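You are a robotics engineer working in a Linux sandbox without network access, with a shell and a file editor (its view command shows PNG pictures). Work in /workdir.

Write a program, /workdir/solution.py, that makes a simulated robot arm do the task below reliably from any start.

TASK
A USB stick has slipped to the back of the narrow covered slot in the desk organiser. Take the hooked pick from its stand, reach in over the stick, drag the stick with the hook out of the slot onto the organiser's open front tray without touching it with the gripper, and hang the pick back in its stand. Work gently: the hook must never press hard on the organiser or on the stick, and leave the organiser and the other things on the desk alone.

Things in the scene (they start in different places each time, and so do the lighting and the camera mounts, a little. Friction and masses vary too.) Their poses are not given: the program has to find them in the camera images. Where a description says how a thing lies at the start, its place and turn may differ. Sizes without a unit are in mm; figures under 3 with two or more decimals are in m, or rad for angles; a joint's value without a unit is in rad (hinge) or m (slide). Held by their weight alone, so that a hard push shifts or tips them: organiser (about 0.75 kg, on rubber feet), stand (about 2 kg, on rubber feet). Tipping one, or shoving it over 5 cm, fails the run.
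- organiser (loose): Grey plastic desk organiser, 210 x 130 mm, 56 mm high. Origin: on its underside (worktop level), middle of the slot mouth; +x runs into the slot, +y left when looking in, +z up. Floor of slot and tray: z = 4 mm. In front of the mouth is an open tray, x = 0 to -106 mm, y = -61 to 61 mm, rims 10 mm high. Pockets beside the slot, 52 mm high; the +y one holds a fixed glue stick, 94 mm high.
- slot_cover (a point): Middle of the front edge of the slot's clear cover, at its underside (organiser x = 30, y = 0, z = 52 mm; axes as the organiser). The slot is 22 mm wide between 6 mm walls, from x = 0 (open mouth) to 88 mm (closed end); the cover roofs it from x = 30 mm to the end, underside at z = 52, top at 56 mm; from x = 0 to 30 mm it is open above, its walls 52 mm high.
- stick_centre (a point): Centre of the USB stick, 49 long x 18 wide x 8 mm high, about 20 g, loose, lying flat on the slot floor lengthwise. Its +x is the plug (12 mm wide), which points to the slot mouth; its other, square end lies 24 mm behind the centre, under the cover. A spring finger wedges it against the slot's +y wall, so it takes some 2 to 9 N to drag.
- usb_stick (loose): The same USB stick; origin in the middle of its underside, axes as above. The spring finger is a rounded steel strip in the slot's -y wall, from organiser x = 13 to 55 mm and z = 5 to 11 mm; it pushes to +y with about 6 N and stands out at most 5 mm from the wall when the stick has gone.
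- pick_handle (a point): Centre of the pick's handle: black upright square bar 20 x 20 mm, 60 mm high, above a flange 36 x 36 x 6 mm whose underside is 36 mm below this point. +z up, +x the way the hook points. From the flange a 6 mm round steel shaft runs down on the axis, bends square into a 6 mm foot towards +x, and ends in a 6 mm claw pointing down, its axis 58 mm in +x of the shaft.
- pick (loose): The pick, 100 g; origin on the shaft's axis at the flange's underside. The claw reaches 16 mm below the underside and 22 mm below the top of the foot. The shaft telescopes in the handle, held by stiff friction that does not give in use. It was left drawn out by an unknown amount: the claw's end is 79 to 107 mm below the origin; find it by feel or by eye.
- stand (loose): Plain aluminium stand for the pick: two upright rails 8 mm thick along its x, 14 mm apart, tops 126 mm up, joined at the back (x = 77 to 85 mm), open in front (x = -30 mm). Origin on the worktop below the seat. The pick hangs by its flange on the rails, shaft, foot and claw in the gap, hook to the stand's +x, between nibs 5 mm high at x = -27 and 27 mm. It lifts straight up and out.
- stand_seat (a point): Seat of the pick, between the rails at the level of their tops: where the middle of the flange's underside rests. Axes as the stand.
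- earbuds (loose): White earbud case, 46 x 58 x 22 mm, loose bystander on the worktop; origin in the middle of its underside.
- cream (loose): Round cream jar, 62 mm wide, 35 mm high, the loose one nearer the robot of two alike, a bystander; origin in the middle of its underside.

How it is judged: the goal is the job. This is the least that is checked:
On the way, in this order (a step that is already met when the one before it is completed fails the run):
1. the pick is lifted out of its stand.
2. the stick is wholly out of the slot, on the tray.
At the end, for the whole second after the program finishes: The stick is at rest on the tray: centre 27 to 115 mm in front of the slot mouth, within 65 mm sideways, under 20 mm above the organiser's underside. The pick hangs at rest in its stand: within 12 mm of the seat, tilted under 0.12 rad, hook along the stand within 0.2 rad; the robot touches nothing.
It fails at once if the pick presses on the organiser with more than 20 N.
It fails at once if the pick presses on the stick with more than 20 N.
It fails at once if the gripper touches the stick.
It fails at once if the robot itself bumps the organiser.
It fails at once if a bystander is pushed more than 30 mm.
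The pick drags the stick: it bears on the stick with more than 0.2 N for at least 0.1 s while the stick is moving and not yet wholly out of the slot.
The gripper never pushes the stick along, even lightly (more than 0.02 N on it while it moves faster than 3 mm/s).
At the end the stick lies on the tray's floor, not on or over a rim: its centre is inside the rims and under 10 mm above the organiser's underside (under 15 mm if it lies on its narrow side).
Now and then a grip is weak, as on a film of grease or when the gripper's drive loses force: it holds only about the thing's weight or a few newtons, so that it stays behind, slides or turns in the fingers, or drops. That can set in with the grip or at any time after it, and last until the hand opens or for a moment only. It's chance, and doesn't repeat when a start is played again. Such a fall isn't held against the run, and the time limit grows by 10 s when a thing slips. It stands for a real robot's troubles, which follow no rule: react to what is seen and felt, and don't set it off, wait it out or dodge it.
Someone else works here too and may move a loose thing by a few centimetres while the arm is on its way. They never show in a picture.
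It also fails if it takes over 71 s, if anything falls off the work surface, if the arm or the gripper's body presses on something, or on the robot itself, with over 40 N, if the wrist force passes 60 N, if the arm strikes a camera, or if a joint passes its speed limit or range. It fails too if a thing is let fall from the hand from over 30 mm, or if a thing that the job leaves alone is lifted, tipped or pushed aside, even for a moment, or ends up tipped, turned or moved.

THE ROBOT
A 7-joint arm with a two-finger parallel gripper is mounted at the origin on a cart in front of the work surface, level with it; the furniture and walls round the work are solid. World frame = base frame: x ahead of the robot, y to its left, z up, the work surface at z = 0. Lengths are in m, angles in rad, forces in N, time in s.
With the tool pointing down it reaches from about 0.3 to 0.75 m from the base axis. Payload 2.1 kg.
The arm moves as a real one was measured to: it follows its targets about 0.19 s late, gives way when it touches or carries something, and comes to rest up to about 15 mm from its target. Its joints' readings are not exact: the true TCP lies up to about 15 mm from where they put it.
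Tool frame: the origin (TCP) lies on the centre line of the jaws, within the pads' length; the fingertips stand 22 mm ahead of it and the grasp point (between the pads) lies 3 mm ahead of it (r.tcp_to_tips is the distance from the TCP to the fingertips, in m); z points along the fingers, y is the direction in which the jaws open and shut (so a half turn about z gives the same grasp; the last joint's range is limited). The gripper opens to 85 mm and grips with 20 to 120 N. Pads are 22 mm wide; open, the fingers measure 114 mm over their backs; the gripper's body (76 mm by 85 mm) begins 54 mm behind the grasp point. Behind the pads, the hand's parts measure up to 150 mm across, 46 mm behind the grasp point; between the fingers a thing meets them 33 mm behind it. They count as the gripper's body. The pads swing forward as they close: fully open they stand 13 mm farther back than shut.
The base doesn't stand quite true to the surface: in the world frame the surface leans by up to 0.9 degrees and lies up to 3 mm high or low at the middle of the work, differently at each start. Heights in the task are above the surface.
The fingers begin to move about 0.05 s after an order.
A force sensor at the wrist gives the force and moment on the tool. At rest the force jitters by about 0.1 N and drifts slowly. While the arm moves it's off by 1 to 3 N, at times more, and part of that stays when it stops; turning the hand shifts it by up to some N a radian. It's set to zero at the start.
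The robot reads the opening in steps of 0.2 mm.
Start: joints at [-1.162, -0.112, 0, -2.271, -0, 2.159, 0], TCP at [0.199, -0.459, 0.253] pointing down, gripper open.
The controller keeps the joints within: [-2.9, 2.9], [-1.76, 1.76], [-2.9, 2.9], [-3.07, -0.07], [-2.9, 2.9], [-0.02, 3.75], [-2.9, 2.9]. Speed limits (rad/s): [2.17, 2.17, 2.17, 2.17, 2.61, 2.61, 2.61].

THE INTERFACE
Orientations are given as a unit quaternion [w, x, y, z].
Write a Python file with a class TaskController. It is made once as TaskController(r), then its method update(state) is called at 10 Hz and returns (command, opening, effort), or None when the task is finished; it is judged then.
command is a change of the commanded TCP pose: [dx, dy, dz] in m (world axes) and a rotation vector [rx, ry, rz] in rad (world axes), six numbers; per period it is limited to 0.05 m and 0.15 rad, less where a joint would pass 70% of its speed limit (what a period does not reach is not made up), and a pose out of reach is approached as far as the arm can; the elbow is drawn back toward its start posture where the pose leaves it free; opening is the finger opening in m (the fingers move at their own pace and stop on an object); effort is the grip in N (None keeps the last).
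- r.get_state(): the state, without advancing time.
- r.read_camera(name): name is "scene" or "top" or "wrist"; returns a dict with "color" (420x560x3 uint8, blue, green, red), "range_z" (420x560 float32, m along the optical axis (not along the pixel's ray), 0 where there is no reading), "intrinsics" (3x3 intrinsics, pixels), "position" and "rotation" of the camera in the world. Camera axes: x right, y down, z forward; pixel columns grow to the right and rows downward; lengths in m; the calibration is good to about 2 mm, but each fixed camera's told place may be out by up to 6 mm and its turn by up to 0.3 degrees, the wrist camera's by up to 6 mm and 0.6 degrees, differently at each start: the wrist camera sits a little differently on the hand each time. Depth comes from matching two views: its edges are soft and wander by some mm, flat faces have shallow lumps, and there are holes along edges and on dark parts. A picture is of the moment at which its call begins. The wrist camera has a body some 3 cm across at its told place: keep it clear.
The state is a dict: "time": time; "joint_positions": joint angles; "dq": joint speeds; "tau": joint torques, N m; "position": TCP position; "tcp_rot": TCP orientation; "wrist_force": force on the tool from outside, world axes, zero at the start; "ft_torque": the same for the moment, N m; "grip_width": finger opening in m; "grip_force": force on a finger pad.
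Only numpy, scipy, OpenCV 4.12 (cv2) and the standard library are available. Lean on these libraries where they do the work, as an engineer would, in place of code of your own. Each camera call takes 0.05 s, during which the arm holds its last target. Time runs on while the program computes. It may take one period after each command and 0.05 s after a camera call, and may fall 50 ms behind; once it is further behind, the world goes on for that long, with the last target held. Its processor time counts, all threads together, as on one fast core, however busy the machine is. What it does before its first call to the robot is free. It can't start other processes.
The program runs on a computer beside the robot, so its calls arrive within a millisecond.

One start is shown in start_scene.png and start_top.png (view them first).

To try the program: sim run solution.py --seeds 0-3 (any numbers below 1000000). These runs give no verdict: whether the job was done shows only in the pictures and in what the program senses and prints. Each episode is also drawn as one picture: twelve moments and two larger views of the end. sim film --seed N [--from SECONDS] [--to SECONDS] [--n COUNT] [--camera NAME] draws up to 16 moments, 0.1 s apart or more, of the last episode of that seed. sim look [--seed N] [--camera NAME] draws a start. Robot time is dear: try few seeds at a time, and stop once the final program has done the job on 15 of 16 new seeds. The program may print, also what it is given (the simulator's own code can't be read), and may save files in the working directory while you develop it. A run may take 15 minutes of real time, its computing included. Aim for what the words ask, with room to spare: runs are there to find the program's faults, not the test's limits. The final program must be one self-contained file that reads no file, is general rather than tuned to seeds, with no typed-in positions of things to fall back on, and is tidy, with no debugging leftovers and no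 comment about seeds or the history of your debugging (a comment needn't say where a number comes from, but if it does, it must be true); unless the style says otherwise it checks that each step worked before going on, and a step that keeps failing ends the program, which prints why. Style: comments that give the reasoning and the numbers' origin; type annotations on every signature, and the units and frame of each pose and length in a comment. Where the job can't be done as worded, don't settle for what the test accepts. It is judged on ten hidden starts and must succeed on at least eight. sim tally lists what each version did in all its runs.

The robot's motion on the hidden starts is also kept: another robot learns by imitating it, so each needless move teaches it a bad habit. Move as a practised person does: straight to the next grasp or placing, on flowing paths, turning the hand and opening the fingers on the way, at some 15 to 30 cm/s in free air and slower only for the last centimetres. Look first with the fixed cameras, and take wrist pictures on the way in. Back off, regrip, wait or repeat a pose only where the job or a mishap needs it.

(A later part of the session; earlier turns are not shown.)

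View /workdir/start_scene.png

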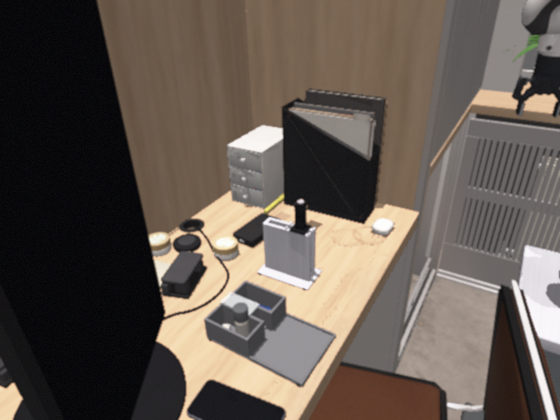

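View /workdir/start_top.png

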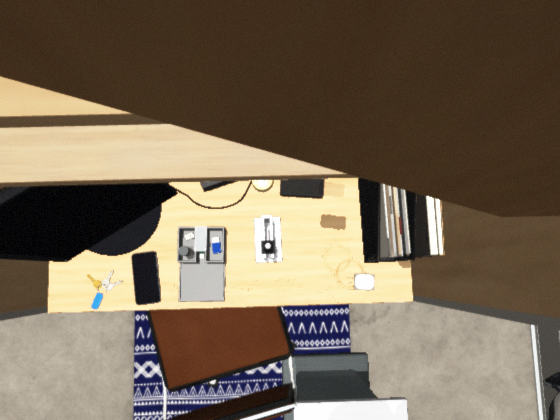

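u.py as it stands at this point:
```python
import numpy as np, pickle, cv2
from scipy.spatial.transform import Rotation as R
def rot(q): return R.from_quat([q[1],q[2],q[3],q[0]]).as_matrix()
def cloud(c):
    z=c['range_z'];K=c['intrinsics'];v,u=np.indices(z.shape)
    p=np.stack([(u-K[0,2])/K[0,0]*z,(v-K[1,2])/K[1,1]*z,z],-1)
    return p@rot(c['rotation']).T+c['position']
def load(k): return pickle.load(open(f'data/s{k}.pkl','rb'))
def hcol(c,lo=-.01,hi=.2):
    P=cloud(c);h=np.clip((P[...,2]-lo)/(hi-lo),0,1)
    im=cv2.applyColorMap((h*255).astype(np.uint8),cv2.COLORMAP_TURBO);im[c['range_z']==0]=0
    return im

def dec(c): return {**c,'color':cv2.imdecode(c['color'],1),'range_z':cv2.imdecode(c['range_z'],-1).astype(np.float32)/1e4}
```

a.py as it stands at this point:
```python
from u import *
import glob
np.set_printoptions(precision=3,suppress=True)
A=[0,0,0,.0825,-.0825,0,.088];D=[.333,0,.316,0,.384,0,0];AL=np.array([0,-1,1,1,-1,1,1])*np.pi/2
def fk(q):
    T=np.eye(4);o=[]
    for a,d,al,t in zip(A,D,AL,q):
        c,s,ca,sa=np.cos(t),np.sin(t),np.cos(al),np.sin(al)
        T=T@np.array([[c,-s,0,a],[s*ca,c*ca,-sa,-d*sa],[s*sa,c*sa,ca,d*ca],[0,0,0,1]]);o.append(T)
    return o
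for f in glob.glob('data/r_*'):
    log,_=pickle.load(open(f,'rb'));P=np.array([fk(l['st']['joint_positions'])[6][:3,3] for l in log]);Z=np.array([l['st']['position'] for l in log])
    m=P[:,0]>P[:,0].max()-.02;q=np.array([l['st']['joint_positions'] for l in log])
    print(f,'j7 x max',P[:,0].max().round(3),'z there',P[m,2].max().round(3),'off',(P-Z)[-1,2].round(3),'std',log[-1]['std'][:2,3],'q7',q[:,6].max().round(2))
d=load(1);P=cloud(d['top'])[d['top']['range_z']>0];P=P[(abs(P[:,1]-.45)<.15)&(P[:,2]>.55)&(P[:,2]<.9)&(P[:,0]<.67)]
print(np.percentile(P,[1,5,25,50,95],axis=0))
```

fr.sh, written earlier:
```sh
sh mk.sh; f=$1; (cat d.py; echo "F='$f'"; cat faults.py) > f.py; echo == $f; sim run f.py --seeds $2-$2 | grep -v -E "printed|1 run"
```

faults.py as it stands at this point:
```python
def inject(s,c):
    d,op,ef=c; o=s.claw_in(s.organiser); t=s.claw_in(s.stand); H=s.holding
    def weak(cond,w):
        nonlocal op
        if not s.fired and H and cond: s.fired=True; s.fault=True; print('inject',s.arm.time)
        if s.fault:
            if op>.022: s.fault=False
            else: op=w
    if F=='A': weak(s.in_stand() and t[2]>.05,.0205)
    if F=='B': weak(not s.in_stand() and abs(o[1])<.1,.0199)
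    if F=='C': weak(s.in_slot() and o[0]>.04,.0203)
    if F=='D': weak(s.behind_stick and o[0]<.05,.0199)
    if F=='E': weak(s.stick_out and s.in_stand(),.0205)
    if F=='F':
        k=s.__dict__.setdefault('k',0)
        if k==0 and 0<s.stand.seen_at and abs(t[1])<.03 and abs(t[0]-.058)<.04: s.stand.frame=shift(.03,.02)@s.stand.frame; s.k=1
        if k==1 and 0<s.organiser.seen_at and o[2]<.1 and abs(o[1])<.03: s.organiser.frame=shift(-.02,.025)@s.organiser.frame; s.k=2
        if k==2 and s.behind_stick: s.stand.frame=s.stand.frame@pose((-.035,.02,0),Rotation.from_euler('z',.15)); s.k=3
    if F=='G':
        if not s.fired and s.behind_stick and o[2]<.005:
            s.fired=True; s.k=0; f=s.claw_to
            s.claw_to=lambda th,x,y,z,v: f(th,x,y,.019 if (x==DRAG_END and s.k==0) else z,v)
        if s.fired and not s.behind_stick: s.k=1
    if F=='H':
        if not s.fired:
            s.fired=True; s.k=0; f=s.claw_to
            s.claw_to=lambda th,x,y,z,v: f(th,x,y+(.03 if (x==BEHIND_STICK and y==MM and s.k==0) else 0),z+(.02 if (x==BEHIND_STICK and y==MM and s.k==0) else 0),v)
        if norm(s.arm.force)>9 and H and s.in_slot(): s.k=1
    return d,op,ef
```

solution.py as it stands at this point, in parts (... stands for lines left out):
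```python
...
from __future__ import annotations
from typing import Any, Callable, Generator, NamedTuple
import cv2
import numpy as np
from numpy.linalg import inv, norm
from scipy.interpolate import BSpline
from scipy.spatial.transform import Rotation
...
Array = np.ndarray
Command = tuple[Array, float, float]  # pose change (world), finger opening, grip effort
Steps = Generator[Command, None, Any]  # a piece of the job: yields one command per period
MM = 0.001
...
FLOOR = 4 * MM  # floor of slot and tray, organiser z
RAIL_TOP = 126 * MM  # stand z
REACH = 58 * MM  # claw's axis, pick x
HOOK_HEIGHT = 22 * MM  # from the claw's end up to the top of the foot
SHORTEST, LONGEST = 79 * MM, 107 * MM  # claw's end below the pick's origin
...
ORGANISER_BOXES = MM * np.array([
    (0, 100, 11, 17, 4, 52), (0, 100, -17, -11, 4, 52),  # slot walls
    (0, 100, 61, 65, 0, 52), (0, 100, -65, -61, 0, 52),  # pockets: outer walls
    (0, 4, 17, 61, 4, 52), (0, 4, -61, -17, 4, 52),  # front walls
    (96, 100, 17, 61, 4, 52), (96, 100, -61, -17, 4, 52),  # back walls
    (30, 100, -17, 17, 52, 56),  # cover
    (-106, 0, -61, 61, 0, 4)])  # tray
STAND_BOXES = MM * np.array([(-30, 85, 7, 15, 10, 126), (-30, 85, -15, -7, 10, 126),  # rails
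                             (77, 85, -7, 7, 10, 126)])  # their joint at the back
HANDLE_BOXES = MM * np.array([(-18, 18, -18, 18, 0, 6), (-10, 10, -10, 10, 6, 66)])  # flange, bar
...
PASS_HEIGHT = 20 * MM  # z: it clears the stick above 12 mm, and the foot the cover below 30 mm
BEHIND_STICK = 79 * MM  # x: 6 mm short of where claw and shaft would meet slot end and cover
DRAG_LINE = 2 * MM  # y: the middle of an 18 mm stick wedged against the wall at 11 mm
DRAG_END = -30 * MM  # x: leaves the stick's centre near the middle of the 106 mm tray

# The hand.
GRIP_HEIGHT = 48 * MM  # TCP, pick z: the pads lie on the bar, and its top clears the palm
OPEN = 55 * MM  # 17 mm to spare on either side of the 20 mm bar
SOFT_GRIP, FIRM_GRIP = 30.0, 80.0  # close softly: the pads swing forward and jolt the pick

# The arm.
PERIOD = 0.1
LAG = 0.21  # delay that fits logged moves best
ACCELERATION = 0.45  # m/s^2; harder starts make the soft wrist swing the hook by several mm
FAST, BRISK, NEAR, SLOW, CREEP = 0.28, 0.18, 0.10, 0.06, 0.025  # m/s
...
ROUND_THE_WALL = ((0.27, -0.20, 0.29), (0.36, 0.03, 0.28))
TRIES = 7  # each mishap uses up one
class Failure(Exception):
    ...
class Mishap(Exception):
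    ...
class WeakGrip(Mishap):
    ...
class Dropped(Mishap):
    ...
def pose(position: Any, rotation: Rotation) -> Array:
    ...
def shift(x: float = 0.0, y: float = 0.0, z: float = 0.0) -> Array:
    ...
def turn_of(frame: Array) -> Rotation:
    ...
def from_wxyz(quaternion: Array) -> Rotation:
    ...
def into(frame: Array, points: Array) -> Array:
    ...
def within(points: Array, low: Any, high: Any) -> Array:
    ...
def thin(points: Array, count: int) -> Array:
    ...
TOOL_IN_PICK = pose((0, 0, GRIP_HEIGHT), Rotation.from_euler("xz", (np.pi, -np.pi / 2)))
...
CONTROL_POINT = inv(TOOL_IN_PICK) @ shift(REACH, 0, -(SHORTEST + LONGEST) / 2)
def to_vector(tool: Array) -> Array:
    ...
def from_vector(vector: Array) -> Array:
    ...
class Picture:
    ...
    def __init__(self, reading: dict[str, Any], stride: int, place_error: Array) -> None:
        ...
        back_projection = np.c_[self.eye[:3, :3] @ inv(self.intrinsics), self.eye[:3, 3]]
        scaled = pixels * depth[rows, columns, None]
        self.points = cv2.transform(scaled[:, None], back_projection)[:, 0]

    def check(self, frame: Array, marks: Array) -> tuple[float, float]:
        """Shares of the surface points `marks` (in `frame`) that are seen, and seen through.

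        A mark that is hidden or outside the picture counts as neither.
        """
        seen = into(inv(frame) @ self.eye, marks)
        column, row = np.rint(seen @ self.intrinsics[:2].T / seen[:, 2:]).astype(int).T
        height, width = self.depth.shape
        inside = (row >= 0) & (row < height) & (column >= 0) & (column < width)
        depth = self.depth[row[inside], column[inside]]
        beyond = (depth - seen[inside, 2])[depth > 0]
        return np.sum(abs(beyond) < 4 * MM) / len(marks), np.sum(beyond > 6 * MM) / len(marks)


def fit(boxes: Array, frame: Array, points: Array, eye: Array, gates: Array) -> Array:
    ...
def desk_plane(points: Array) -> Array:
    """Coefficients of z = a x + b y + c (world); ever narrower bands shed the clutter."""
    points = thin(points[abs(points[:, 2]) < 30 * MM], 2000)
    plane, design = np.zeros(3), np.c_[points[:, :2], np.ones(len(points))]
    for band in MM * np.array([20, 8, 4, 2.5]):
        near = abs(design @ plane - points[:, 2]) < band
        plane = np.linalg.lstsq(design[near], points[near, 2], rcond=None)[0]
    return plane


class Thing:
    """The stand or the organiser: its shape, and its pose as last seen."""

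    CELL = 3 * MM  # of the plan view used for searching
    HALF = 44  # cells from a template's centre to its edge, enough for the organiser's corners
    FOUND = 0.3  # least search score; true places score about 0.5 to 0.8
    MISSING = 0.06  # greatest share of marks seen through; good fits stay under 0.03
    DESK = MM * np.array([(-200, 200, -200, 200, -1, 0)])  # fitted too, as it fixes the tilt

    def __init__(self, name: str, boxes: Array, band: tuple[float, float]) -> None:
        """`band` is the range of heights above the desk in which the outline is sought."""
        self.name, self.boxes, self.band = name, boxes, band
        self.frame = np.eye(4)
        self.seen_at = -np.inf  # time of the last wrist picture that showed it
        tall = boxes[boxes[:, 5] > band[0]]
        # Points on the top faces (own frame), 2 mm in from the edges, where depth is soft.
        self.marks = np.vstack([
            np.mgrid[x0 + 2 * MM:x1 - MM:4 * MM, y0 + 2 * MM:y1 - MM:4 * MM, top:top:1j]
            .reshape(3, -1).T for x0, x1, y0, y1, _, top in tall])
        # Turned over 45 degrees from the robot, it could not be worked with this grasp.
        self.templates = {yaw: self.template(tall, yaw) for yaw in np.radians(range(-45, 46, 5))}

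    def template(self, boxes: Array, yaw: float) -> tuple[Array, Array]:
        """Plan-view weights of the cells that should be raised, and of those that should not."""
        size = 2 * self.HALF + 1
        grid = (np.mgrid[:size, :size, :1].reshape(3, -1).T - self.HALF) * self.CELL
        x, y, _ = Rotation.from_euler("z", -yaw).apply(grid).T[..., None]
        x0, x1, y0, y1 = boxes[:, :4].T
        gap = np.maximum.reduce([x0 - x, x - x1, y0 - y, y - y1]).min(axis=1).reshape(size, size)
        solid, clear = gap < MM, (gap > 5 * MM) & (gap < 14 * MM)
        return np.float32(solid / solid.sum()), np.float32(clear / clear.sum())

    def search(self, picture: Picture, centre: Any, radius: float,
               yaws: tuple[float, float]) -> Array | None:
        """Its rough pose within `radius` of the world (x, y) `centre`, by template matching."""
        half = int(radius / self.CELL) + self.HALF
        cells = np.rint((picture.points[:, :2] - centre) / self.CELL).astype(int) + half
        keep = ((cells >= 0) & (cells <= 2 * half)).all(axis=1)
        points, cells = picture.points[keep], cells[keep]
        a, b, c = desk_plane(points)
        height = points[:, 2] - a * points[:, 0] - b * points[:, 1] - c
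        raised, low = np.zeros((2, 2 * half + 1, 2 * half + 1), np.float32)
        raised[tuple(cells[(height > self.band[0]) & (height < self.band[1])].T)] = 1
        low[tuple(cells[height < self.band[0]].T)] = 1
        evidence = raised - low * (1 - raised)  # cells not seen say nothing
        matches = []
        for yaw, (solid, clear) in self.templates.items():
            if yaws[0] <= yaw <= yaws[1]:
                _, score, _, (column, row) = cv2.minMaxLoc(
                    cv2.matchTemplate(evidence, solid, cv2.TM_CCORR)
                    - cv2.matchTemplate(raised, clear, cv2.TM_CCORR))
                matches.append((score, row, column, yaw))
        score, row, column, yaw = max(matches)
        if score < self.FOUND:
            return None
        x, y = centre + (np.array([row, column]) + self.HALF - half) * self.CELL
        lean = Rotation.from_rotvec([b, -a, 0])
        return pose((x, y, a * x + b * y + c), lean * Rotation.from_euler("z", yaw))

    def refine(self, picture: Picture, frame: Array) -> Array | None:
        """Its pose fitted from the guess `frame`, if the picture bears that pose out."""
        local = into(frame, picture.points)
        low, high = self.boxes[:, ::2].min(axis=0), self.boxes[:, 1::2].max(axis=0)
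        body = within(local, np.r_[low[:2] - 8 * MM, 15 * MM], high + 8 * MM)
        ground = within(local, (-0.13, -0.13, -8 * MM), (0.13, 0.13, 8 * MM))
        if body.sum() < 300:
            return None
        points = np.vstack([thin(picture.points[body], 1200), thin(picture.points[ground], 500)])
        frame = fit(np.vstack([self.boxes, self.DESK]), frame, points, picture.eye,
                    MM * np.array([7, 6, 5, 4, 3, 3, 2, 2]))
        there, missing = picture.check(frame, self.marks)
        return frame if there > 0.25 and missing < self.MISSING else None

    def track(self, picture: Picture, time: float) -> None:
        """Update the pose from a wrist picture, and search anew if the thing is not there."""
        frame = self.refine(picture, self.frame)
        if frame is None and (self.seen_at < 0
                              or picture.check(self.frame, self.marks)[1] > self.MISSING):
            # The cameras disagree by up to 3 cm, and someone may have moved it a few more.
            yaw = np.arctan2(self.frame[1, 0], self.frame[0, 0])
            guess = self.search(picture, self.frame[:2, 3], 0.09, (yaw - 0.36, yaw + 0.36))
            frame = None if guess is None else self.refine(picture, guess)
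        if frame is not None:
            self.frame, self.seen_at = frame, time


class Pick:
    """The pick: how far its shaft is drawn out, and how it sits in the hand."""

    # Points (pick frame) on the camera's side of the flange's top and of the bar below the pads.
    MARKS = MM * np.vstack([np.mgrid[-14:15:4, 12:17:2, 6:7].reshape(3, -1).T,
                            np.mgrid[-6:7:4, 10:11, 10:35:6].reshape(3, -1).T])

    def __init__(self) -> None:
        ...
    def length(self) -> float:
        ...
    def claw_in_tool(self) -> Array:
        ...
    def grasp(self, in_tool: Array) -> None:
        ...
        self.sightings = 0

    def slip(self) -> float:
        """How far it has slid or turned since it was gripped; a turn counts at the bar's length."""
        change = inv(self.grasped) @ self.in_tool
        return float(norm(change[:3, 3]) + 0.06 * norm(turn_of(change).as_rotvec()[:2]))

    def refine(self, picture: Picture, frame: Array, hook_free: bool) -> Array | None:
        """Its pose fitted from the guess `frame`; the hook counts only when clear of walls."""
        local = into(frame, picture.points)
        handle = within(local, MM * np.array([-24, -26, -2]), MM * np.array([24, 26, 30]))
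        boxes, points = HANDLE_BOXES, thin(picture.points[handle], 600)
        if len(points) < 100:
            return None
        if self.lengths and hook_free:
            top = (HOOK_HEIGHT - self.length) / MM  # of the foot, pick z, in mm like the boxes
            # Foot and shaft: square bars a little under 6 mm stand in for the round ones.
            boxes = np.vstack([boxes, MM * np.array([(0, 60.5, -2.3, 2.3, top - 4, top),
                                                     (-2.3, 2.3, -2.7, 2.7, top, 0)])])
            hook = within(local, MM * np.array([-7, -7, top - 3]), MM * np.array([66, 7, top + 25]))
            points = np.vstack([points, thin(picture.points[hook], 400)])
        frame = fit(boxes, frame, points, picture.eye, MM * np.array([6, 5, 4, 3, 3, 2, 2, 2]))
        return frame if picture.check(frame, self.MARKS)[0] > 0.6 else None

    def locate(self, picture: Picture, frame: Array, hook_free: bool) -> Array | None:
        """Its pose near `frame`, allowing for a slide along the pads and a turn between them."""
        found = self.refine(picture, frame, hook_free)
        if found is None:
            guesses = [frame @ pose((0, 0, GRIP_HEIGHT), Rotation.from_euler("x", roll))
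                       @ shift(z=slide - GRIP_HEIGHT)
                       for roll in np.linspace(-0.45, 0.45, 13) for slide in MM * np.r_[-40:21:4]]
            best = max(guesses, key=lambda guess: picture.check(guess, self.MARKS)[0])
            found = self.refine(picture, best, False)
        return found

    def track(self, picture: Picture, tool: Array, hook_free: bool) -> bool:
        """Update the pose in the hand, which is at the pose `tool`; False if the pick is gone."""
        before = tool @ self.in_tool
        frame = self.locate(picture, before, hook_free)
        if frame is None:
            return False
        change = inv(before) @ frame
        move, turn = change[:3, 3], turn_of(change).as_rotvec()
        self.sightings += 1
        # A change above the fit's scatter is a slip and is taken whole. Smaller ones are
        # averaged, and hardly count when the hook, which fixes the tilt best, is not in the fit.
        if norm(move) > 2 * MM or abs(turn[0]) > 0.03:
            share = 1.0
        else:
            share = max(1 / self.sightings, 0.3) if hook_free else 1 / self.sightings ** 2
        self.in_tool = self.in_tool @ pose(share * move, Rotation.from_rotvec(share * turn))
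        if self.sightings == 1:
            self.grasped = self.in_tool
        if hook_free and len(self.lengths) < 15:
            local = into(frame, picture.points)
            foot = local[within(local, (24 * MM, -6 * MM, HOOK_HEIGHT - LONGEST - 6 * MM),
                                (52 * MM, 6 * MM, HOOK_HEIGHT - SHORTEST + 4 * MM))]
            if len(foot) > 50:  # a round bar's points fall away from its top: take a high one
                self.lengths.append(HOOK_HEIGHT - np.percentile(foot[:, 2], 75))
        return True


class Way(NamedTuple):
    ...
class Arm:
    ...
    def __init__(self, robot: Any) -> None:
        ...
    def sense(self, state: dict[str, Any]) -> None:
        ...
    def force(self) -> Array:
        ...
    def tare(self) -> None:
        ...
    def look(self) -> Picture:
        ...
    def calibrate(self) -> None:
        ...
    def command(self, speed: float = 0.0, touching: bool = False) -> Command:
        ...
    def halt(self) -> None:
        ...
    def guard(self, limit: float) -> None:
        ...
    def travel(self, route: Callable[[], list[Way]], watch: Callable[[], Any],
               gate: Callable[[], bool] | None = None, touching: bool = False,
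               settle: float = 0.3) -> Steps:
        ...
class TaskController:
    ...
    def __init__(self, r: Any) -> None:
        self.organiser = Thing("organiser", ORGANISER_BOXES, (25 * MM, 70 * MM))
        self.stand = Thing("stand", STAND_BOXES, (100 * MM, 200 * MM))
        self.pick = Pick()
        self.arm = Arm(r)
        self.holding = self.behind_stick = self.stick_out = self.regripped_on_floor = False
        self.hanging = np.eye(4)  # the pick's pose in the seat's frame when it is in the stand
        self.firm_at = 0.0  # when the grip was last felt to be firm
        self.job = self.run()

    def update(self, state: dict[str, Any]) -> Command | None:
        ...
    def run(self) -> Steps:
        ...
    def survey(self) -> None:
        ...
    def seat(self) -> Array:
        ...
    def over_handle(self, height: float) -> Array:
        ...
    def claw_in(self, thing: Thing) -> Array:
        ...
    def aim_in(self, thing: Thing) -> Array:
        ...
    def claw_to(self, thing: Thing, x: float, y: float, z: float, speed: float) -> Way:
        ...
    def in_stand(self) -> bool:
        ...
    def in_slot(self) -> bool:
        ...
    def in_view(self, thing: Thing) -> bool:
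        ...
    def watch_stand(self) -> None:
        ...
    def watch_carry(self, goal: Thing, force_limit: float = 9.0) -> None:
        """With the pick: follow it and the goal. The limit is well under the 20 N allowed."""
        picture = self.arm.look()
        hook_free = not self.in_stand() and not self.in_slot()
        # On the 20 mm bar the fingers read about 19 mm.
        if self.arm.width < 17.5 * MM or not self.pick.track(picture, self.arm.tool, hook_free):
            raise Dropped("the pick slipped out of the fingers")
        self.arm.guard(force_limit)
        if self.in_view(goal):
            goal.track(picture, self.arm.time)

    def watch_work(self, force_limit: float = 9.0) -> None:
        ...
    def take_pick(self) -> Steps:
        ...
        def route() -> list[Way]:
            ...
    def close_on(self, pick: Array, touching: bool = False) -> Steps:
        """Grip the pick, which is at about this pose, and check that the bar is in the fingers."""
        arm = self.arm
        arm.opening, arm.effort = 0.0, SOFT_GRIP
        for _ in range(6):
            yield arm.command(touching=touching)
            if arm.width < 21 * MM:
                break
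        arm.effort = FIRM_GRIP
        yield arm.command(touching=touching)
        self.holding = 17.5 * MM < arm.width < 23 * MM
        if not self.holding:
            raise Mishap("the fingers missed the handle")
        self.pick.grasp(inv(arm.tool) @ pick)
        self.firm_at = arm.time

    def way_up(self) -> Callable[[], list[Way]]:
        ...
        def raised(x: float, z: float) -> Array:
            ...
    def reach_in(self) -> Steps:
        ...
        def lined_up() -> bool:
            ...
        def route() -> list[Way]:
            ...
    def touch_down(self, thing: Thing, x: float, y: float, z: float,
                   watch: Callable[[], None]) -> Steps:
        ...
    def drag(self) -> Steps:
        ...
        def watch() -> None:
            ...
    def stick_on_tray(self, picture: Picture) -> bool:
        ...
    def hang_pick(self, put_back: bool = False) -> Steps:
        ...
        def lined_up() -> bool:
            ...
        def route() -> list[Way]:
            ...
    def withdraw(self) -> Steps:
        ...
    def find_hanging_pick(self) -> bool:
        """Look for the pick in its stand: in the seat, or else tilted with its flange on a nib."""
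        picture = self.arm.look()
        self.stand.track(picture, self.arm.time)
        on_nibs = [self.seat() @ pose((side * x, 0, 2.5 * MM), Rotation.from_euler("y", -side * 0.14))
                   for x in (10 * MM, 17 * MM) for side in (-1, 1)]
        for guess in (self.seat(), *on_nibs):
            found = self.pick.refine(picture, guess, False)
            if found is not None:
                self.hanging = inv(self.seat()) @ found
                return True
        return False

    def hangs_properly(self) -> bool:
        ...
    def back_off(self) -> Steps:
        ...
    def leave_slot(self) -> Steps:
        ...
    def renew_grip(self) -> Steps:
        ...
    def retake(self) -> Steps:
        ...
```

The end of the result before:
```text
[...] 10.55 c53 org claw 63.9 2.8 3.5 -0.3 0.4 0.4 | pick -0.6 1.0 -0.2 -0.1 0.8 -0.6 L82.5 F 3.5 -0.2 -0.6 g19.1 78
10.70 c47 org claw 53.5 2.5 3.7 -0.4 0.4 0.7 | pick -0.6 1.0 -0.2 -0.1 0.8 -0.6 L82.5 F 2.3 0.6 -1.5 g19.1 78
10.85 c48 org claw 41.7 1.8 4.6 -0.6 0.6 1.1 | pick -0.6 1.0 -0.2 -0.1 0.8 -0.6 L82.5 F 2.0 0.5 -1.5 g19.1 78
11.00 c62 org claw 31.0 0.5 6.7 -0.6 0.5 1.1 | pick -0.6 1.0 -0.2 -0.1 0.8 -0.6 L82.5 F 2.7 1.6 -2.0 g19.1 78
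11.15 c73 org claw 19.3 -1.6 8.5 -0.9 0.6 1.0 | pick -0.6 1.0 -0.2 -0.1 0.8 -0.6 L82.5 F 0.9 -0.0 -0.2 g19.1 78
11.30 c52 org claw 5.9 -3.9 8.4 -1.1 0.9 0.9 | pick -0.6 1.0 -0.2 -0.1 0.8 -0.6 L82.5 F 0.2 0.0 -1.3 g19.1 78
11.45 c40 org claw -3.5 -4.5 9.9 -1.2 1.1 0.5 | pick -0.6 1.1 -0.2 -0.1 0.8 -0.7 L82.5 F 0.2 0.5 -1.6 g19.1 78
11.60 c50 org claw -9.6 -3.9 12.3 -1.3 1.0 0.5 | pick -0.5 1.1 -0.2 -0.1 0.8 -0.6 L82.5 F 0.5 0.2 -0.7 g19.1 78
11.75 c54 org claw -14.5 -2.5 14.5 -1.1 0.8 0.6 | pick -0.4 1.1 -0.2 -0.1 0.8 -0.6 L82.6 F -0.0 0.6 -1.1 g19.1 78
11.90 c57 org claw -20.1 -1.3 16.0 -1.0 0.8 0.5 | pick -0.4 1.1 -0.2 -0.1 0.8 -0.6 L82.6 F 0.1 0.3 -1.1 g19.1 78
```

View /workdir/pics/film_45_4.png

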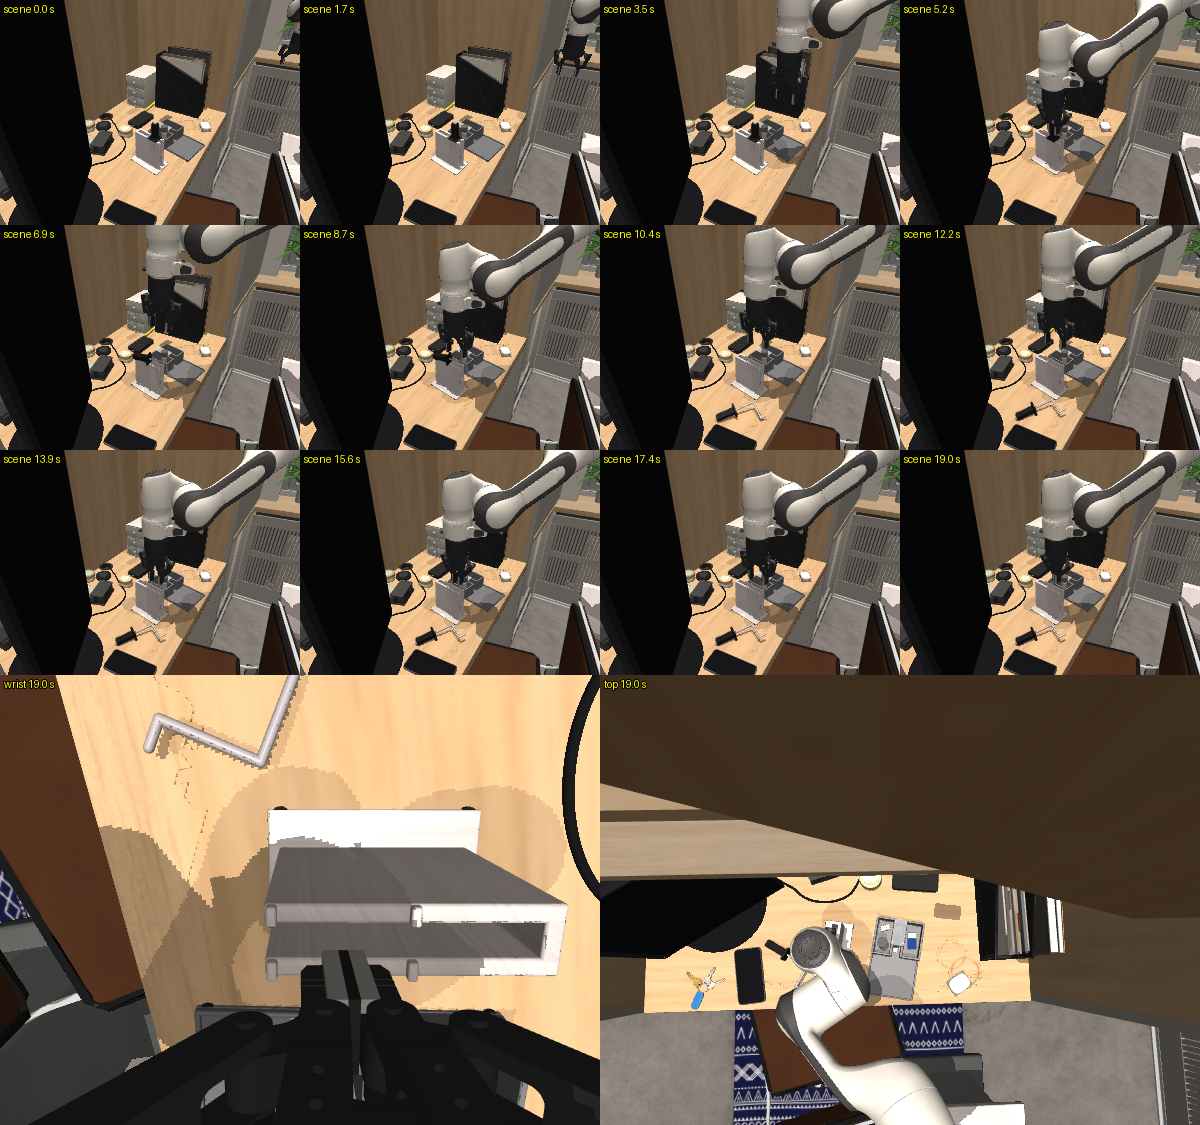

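```bash
cd /workdir; python3 - <<'E'
s=open('solution.py').read()
def rep(a,b):
    global s
    assert s.count(a)==1,a
    s=s.replace(a,b)
rep('''    MARKS = MM * np.vstack([np.mgrid[-14:15:4, 12:17:2, 6:7].reshape(3, -1).T,
                            np.mgrid[-6:7:4, 10:11, 10:35:6].reshape(3, -1).T])
''','''    FLANGE_MARKS = MM * np.mgrid[-14:15:4, 12:17:2, 6:7].reshape(3, -1).T
    BAR_MARKS = MM * np.mgrid[-6:7:4, 10:11, 14:39:6].reshape(3, -1).T
''')
rep('''    def refine(self, picture: Picture, frame: Array, hook_free''','''    def evidence(self, picture: Picture, frame: Array) -> float:
        """How well the pick shows at the pose `frame`, 0 to 1. A rail alone passes for a flange."""
        return min(picture.check(frame, marks)[0] for marks in (self.FLANGE_MARKS, self.BAR_MARKS))

    def refine(self, picture: Picture, frame: Array, hook_free''')
rep("picture.check(frame, self.MARKS)[0] > 0.6","self.evidence(picture, frame) > 0.45")
rep("picture.check(guess, self.MARKS)[0])","self.evidence(picture, guess))")
rep('''            if found is not None:
                self.hanging''','''            if found is not None and turn_of(inv(guess) @ found).magnitude() < 0.2:
                self.hanging''')
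open('solution.py','w').write(s)
E
cat > a.py <<'E'
from u import *
import solution as S,glob,time
np.set_printoptions(precision=2,suppress=True,linewidth=200)
tt=[]
for f in sorted(glob.glob('data/r_*')):
    log,pics=pickle.load(open(f,'rb'));ts=np.array([l['st']['time'] for l in log]);H=[];N=[];G=[]
    for n,st,c in pics[::1 if len(pics)<50 else 4]:
        if n!='wrist' or st['time']<1: continue
        l=log[abs(ts-st['time']).argmin()];T=S.pose(st['position'],S.from_wxyz(st['tcp_rot']));c=dec(c);t=time.time();P=S.Picture(c,2,T[:3,:3]@l['me']);pk=S.Pick();pk.lengths=[l['L']]
        if .0175<st['grip_width']<.021: H.append(pk.evidence(P,T@l['in_tool']));pk.refine(P,T@l['in_tool'],True);tt.append(time.time()-t)
        seat=l['std']@S.shift(z=.126)
        if l['sseen']>st['time']-.3:
            class A: 
                time=0
                look=lambda s:P
            class C: pass
            me=C();me.arm=A();me.stand=C();me.stand.track=lambda *a:0;me.seat=lambda:seat;me.pick=pk
            r=S.TaskController.find_hanging_pick(me);z=S.into(seat,(T@l['in_tool'])[:3,3])
            if st['grip_width']>.04: G.append(int(r))
            elif np.linalg.norm(z)>.06: N.append(int(r))
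    print(f,'held min',min(H,default=9),'open found',G,'empty found',sum(N),len(N))
print(np.median(tt))
E
OMP_NUM_THREADS=1 python3 a.py
```

```text
data/r_544_179.pkl held min 0.8 open found [0, 1, 1] empty found 0 3
data/r_544_182.pkl held min 0.9 open found [0, 1, 1, 0, 0, 0, 0, 0, 0, 0, 0, 0] empty found 0 1
data/r_550_050.pkl held min 0.75 open found [0, 1, 1, 1] empty found 0 3
data/r_550_248.pkl held min 0.9 open found [0, 1, 1] empty found 0 2
data/r_550_377.pkl held min 0.55 open found [1, 1, 1] empty found 0 5
data/r_553_050.pkl held min 0.75 open found [0, 1, 1, 1] empty found 0 3
data/r_553_155.pkl held min 0.75 open found [0, 1, 1] empty found 0 0
data/r_553_356.pkl held min 0.9 open found [0, 1, 1] empty found 0 3
data/r_556_116.pkl held min 0.75 open found [0, 1, 1, 1] empty found 0 4
data/r_556_401.pkl held min 0.75 open found [0, 1] empty found 0 4
data/r_559_095.pkl held min 0.7 open found [0, 1] empty found 0 3
data/r_565_320.pkl held min 0.7 open found [1, 1, 1] empty found 0 6
data/r_565_332.pkl held min 0.8 open found [1, 1, 1, 1, 1] empty found 0 3
data/r_565_392.pkl held min 0.75 open found [0, 1, 1] empty found 0 3
data/r_568_281.pkl held min 0.75 open found [1, 1, 1] empty found 0 4
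data/r_574_053.pkl held min 0.75 open found [0, 1, 1, 1] empty found 0 3
data/r_577_398.pkl held min 0.75 open found [1, 1] empty found 0 3
data/r_583_143.pkl held min 0.75 open found [0, 1, 1] empty found 0 3
data/r_583_377.pkl held min 0.75 open found [1, 1] empty found 0 3
data/r_589_113.pkl held min 0.7083333333333334 open found [0, 1, 1] empty found 0 2
data/r_595_074.pkl held min 0.7 open found [0, 1, 1, 1] empty found 0 3
data/r_607_272.pkl held min 0.85 open found [1, 1, 1] empty found 0 4
data/r_619_299.pkl held min 0.7 open found [1, 1] empty found 0 4
0.010571002960205078
```

```bash
cd /workdir; python3 - <<'E'
s=open('solution.py').read()
def rep(a,b):
    global s
    assert s.count(a)==1,a
    s=s.replace(a,b)
rep('''        A mark that is hidden or outside the picture counts as neither.
''','''        A mark that is hidden or outside the picture counts as neither. Those in holes, which
        are common on the black handle, are left out, up to half of all.
''')
rep('''        return np.sum(abs(beyond) < 4 * MM) / len(marks), np.sum(beyond > 6 * MM) / len(marks)''','''        count = max(len(marks) - np.sum(depth == 0), len(marks) / 2)
        return np.sum(abs(beyond) < 4 * MM) / count, np.sum(beyond > 6 * MM) / count''')
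rep("self.evidence(picture, frame) > 0.45","self.evidence(picture, frame) > 0.5")
rep('''        # On the 20 mm bar the fingers read about 19 mm.
        if self.arm.width < 17.5 * MM or not self.pick.track(picture, self.arm.tool, hook_free):
            raise Dropped("the pick slipped out of the fingers")
''','''        if self.arm.width < ON_THE_BAR[0]:
            raise Dropped("the pick slipped out of the fingers")
        if self.pick.track(picture, self.arm.tool, hook_free):
            self.pick_seen_at = self.arm.time
        elif self.arm.time - self.pick_seen_at > 1.0:  # a bad picture or two can be ridden out
            raise Failure("the wrist camera does not show how the pick sits in the fingers")
''')
rep("17.5 * MM < arm.width < 23 * MM","ON_THE_BAR[0] < arm.width < ON_THE_BAR[1]")
rep("SOFT_GRIP, FIRM_GRIP = 30","ON_THE_BAR = 17.5 * MM, 23 * MM  # range of the opening; firmly gripped it reads about 19 mm\nSOFT_GRIP, FIRM_GRIP = 30")
rep("        self.firm_at = 0.0  # when the grip was last felt to be firm","        self.firm_at = self.pick_seen_at = 0.0  # when the grip last felt firm, and the pick showed")
rep("        self.firm_at = arm.time","        self.firm_at = self.pick_seen_at = arm.time")
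rep("False if the pick is gone","False if it is not seen")
open('solution.py','w').write(s)
f=open('faults.py').read()
f=f.replace("            if op>.022: s.fault=False","            if op>.022 or (w>.0202 and s.pick_seen_at<s.arm.time-.1): s.fault=False")
f=f.replace("t[2]>.05,.0205","t[2]>.021,.0205")
a=f.index("    if F=='G'");b=f.index("    return d")
f=f[:a]+'''    if F=='G' and not s.fired:
        s.fired=True; g=s.touch_down; f=s.claw_to; s.k=0
        def td(th,*a):
            if s.k==0: s.k=1; return FLOOR
            s.k=2; return (yield from g(th,*a))
        s.touch_down=td; s.claw_to=lambda th,x,y,z,v: f(th,x,y,.02 if (x==DRAG_END and s.k==1) else z,v)
    if F=='H':
        if not s.fired:
            s.fired=True; s.k=0; f=s.claw_to; s.pick_ok=s.claw_in
            s.claw_to=lambda th,x,y,z,v: f(th,x,y+(.010 if (th is s.stand and s.k==0) else 0),z,v)
            s.claw_in=lambda th: s.pick_ok(th)-((0,.01,0) if th is s.stand and s.stick_out and s.k==0 else 0)
        if norm(s.arm.force)>9 and s.stick_out: s.k=1
'''+f[b:]
open('faults.py','w').write(f)
E
OMP_NUM_THREADS=1 python3 a.py | cut -c1-110 | sort -k4 | head -5;  sh fr.sh A 4; sh fr.sh G 10; sh fr.sh H 11; python3 summ.py 3
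```

```text
0.010567188262939453
data/r_544_182.pkl held min 1.0 open found [0, 1, 1, 0, 0, 0, 0, 0, 0, 0, 0, 0] empty found 0 1
data/r_550_050.pkl held min 1.0 open found [0, 1, 1, 1] empty found 0 3
data/r_553_050.pkl held min 1.0 open found [0, 1, 1, 1] empty found 0 3
data/r_574_053.pkl held min 1.0 open found [0, 1, 1, 1] empty found 0 3
== A
seed 4: ran (22.25 s, 0.2 s of it while the program computed)
  peaks (forces smoothed over 0.04 s; joint_speed as a share of its limit): {'wrist_N': 4.51, 'joint_speed': 0.48}
    inject 5.6667
    At 5.8 s: the grip on the pick is weak
    At 6.1 s: the pick slipped out of the fingers
    Done after 20.8 s
    data/r_544_182.pkl
seed 4 drawn, picture: /workdir/pics/film_51_4.png
== G
seed 10: ran (20.31 s, 0.26 s of it while the program computed)
  peaks (forces smoothed over 0.04 s; joint_speed as a share of its limit): {'wrist_N': 3.92, 'joint_speed': 0.33}
    At 5.0 s: the grip on the pick is weak
    Done after 18.8 s
    data/r_559_095.pkl
seed 10 drawn, picture: /workdir/pics/film_52_10.png
== H
seed 11: ran (19.4 s, 0.15 s of it while the program computed)
  peaks (forces smoothed over 0.04 s; joint_speed as a share of its limit): {'wrist_N': 7.08, 'joint_speed': 0.37}
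    Done after 18.0 s
    data/r_553_155.pkl
seed 11 drawn, picture: /workdir/pics/film_53_11.png
data/r_544_182.pkl T20.8 L84 orgmove [3.6 2.9 0.8] stdmove [2.4 3.  0.6] first [18.8 -6.3] [19.  -4.6]
   slot x 79.4 y -0.4 5.5 z 24.7 Fx 5.3 hang entry [49.1 -2.4] y -4.4 0.1 pick [ 0.1  0.5 -0.1  0.2 -0.   0.7 78. ] range [ 0.9  2.1  2.8  1.1  1.1  0.7 78.6]
data/r_559_095.pkl T18.8 L83 orgmove [3.3 3.1 0.8] stdmove [2.4 4.4 0.5] first [ 5.6 -7.9] [ 8.4 -3.2]
   slot x 79.6 y -1.7 3.4 z 25.0 Fx 5.4 hang entry [55.7  2.5] y 0.1 2.5 pick [-0.5  0.9 -0.2 -0.8  0.6 -0.5  7.2] range [ 0.5  0.9  3.9  1.6  0.4  0.7 71.4]
data/r_553_155.pkl T18.0 L102 orgmove [4.7 3.7 0.7] stdmove [3.9 4.2 0.5] first [26.4 -1.5] [24.2  3.6]
   slot x 79.3 y -2.7 5.1 z 24.9 Fx 6.7 hang entry [50.3  3.9] y 1.9 3.9 pick [ 0.3 -1.8  0.1  0.  -0.2 -0.9 78. ] range [0.3 0.2 0.1 0.7 0.2 1.2 1.2]
```

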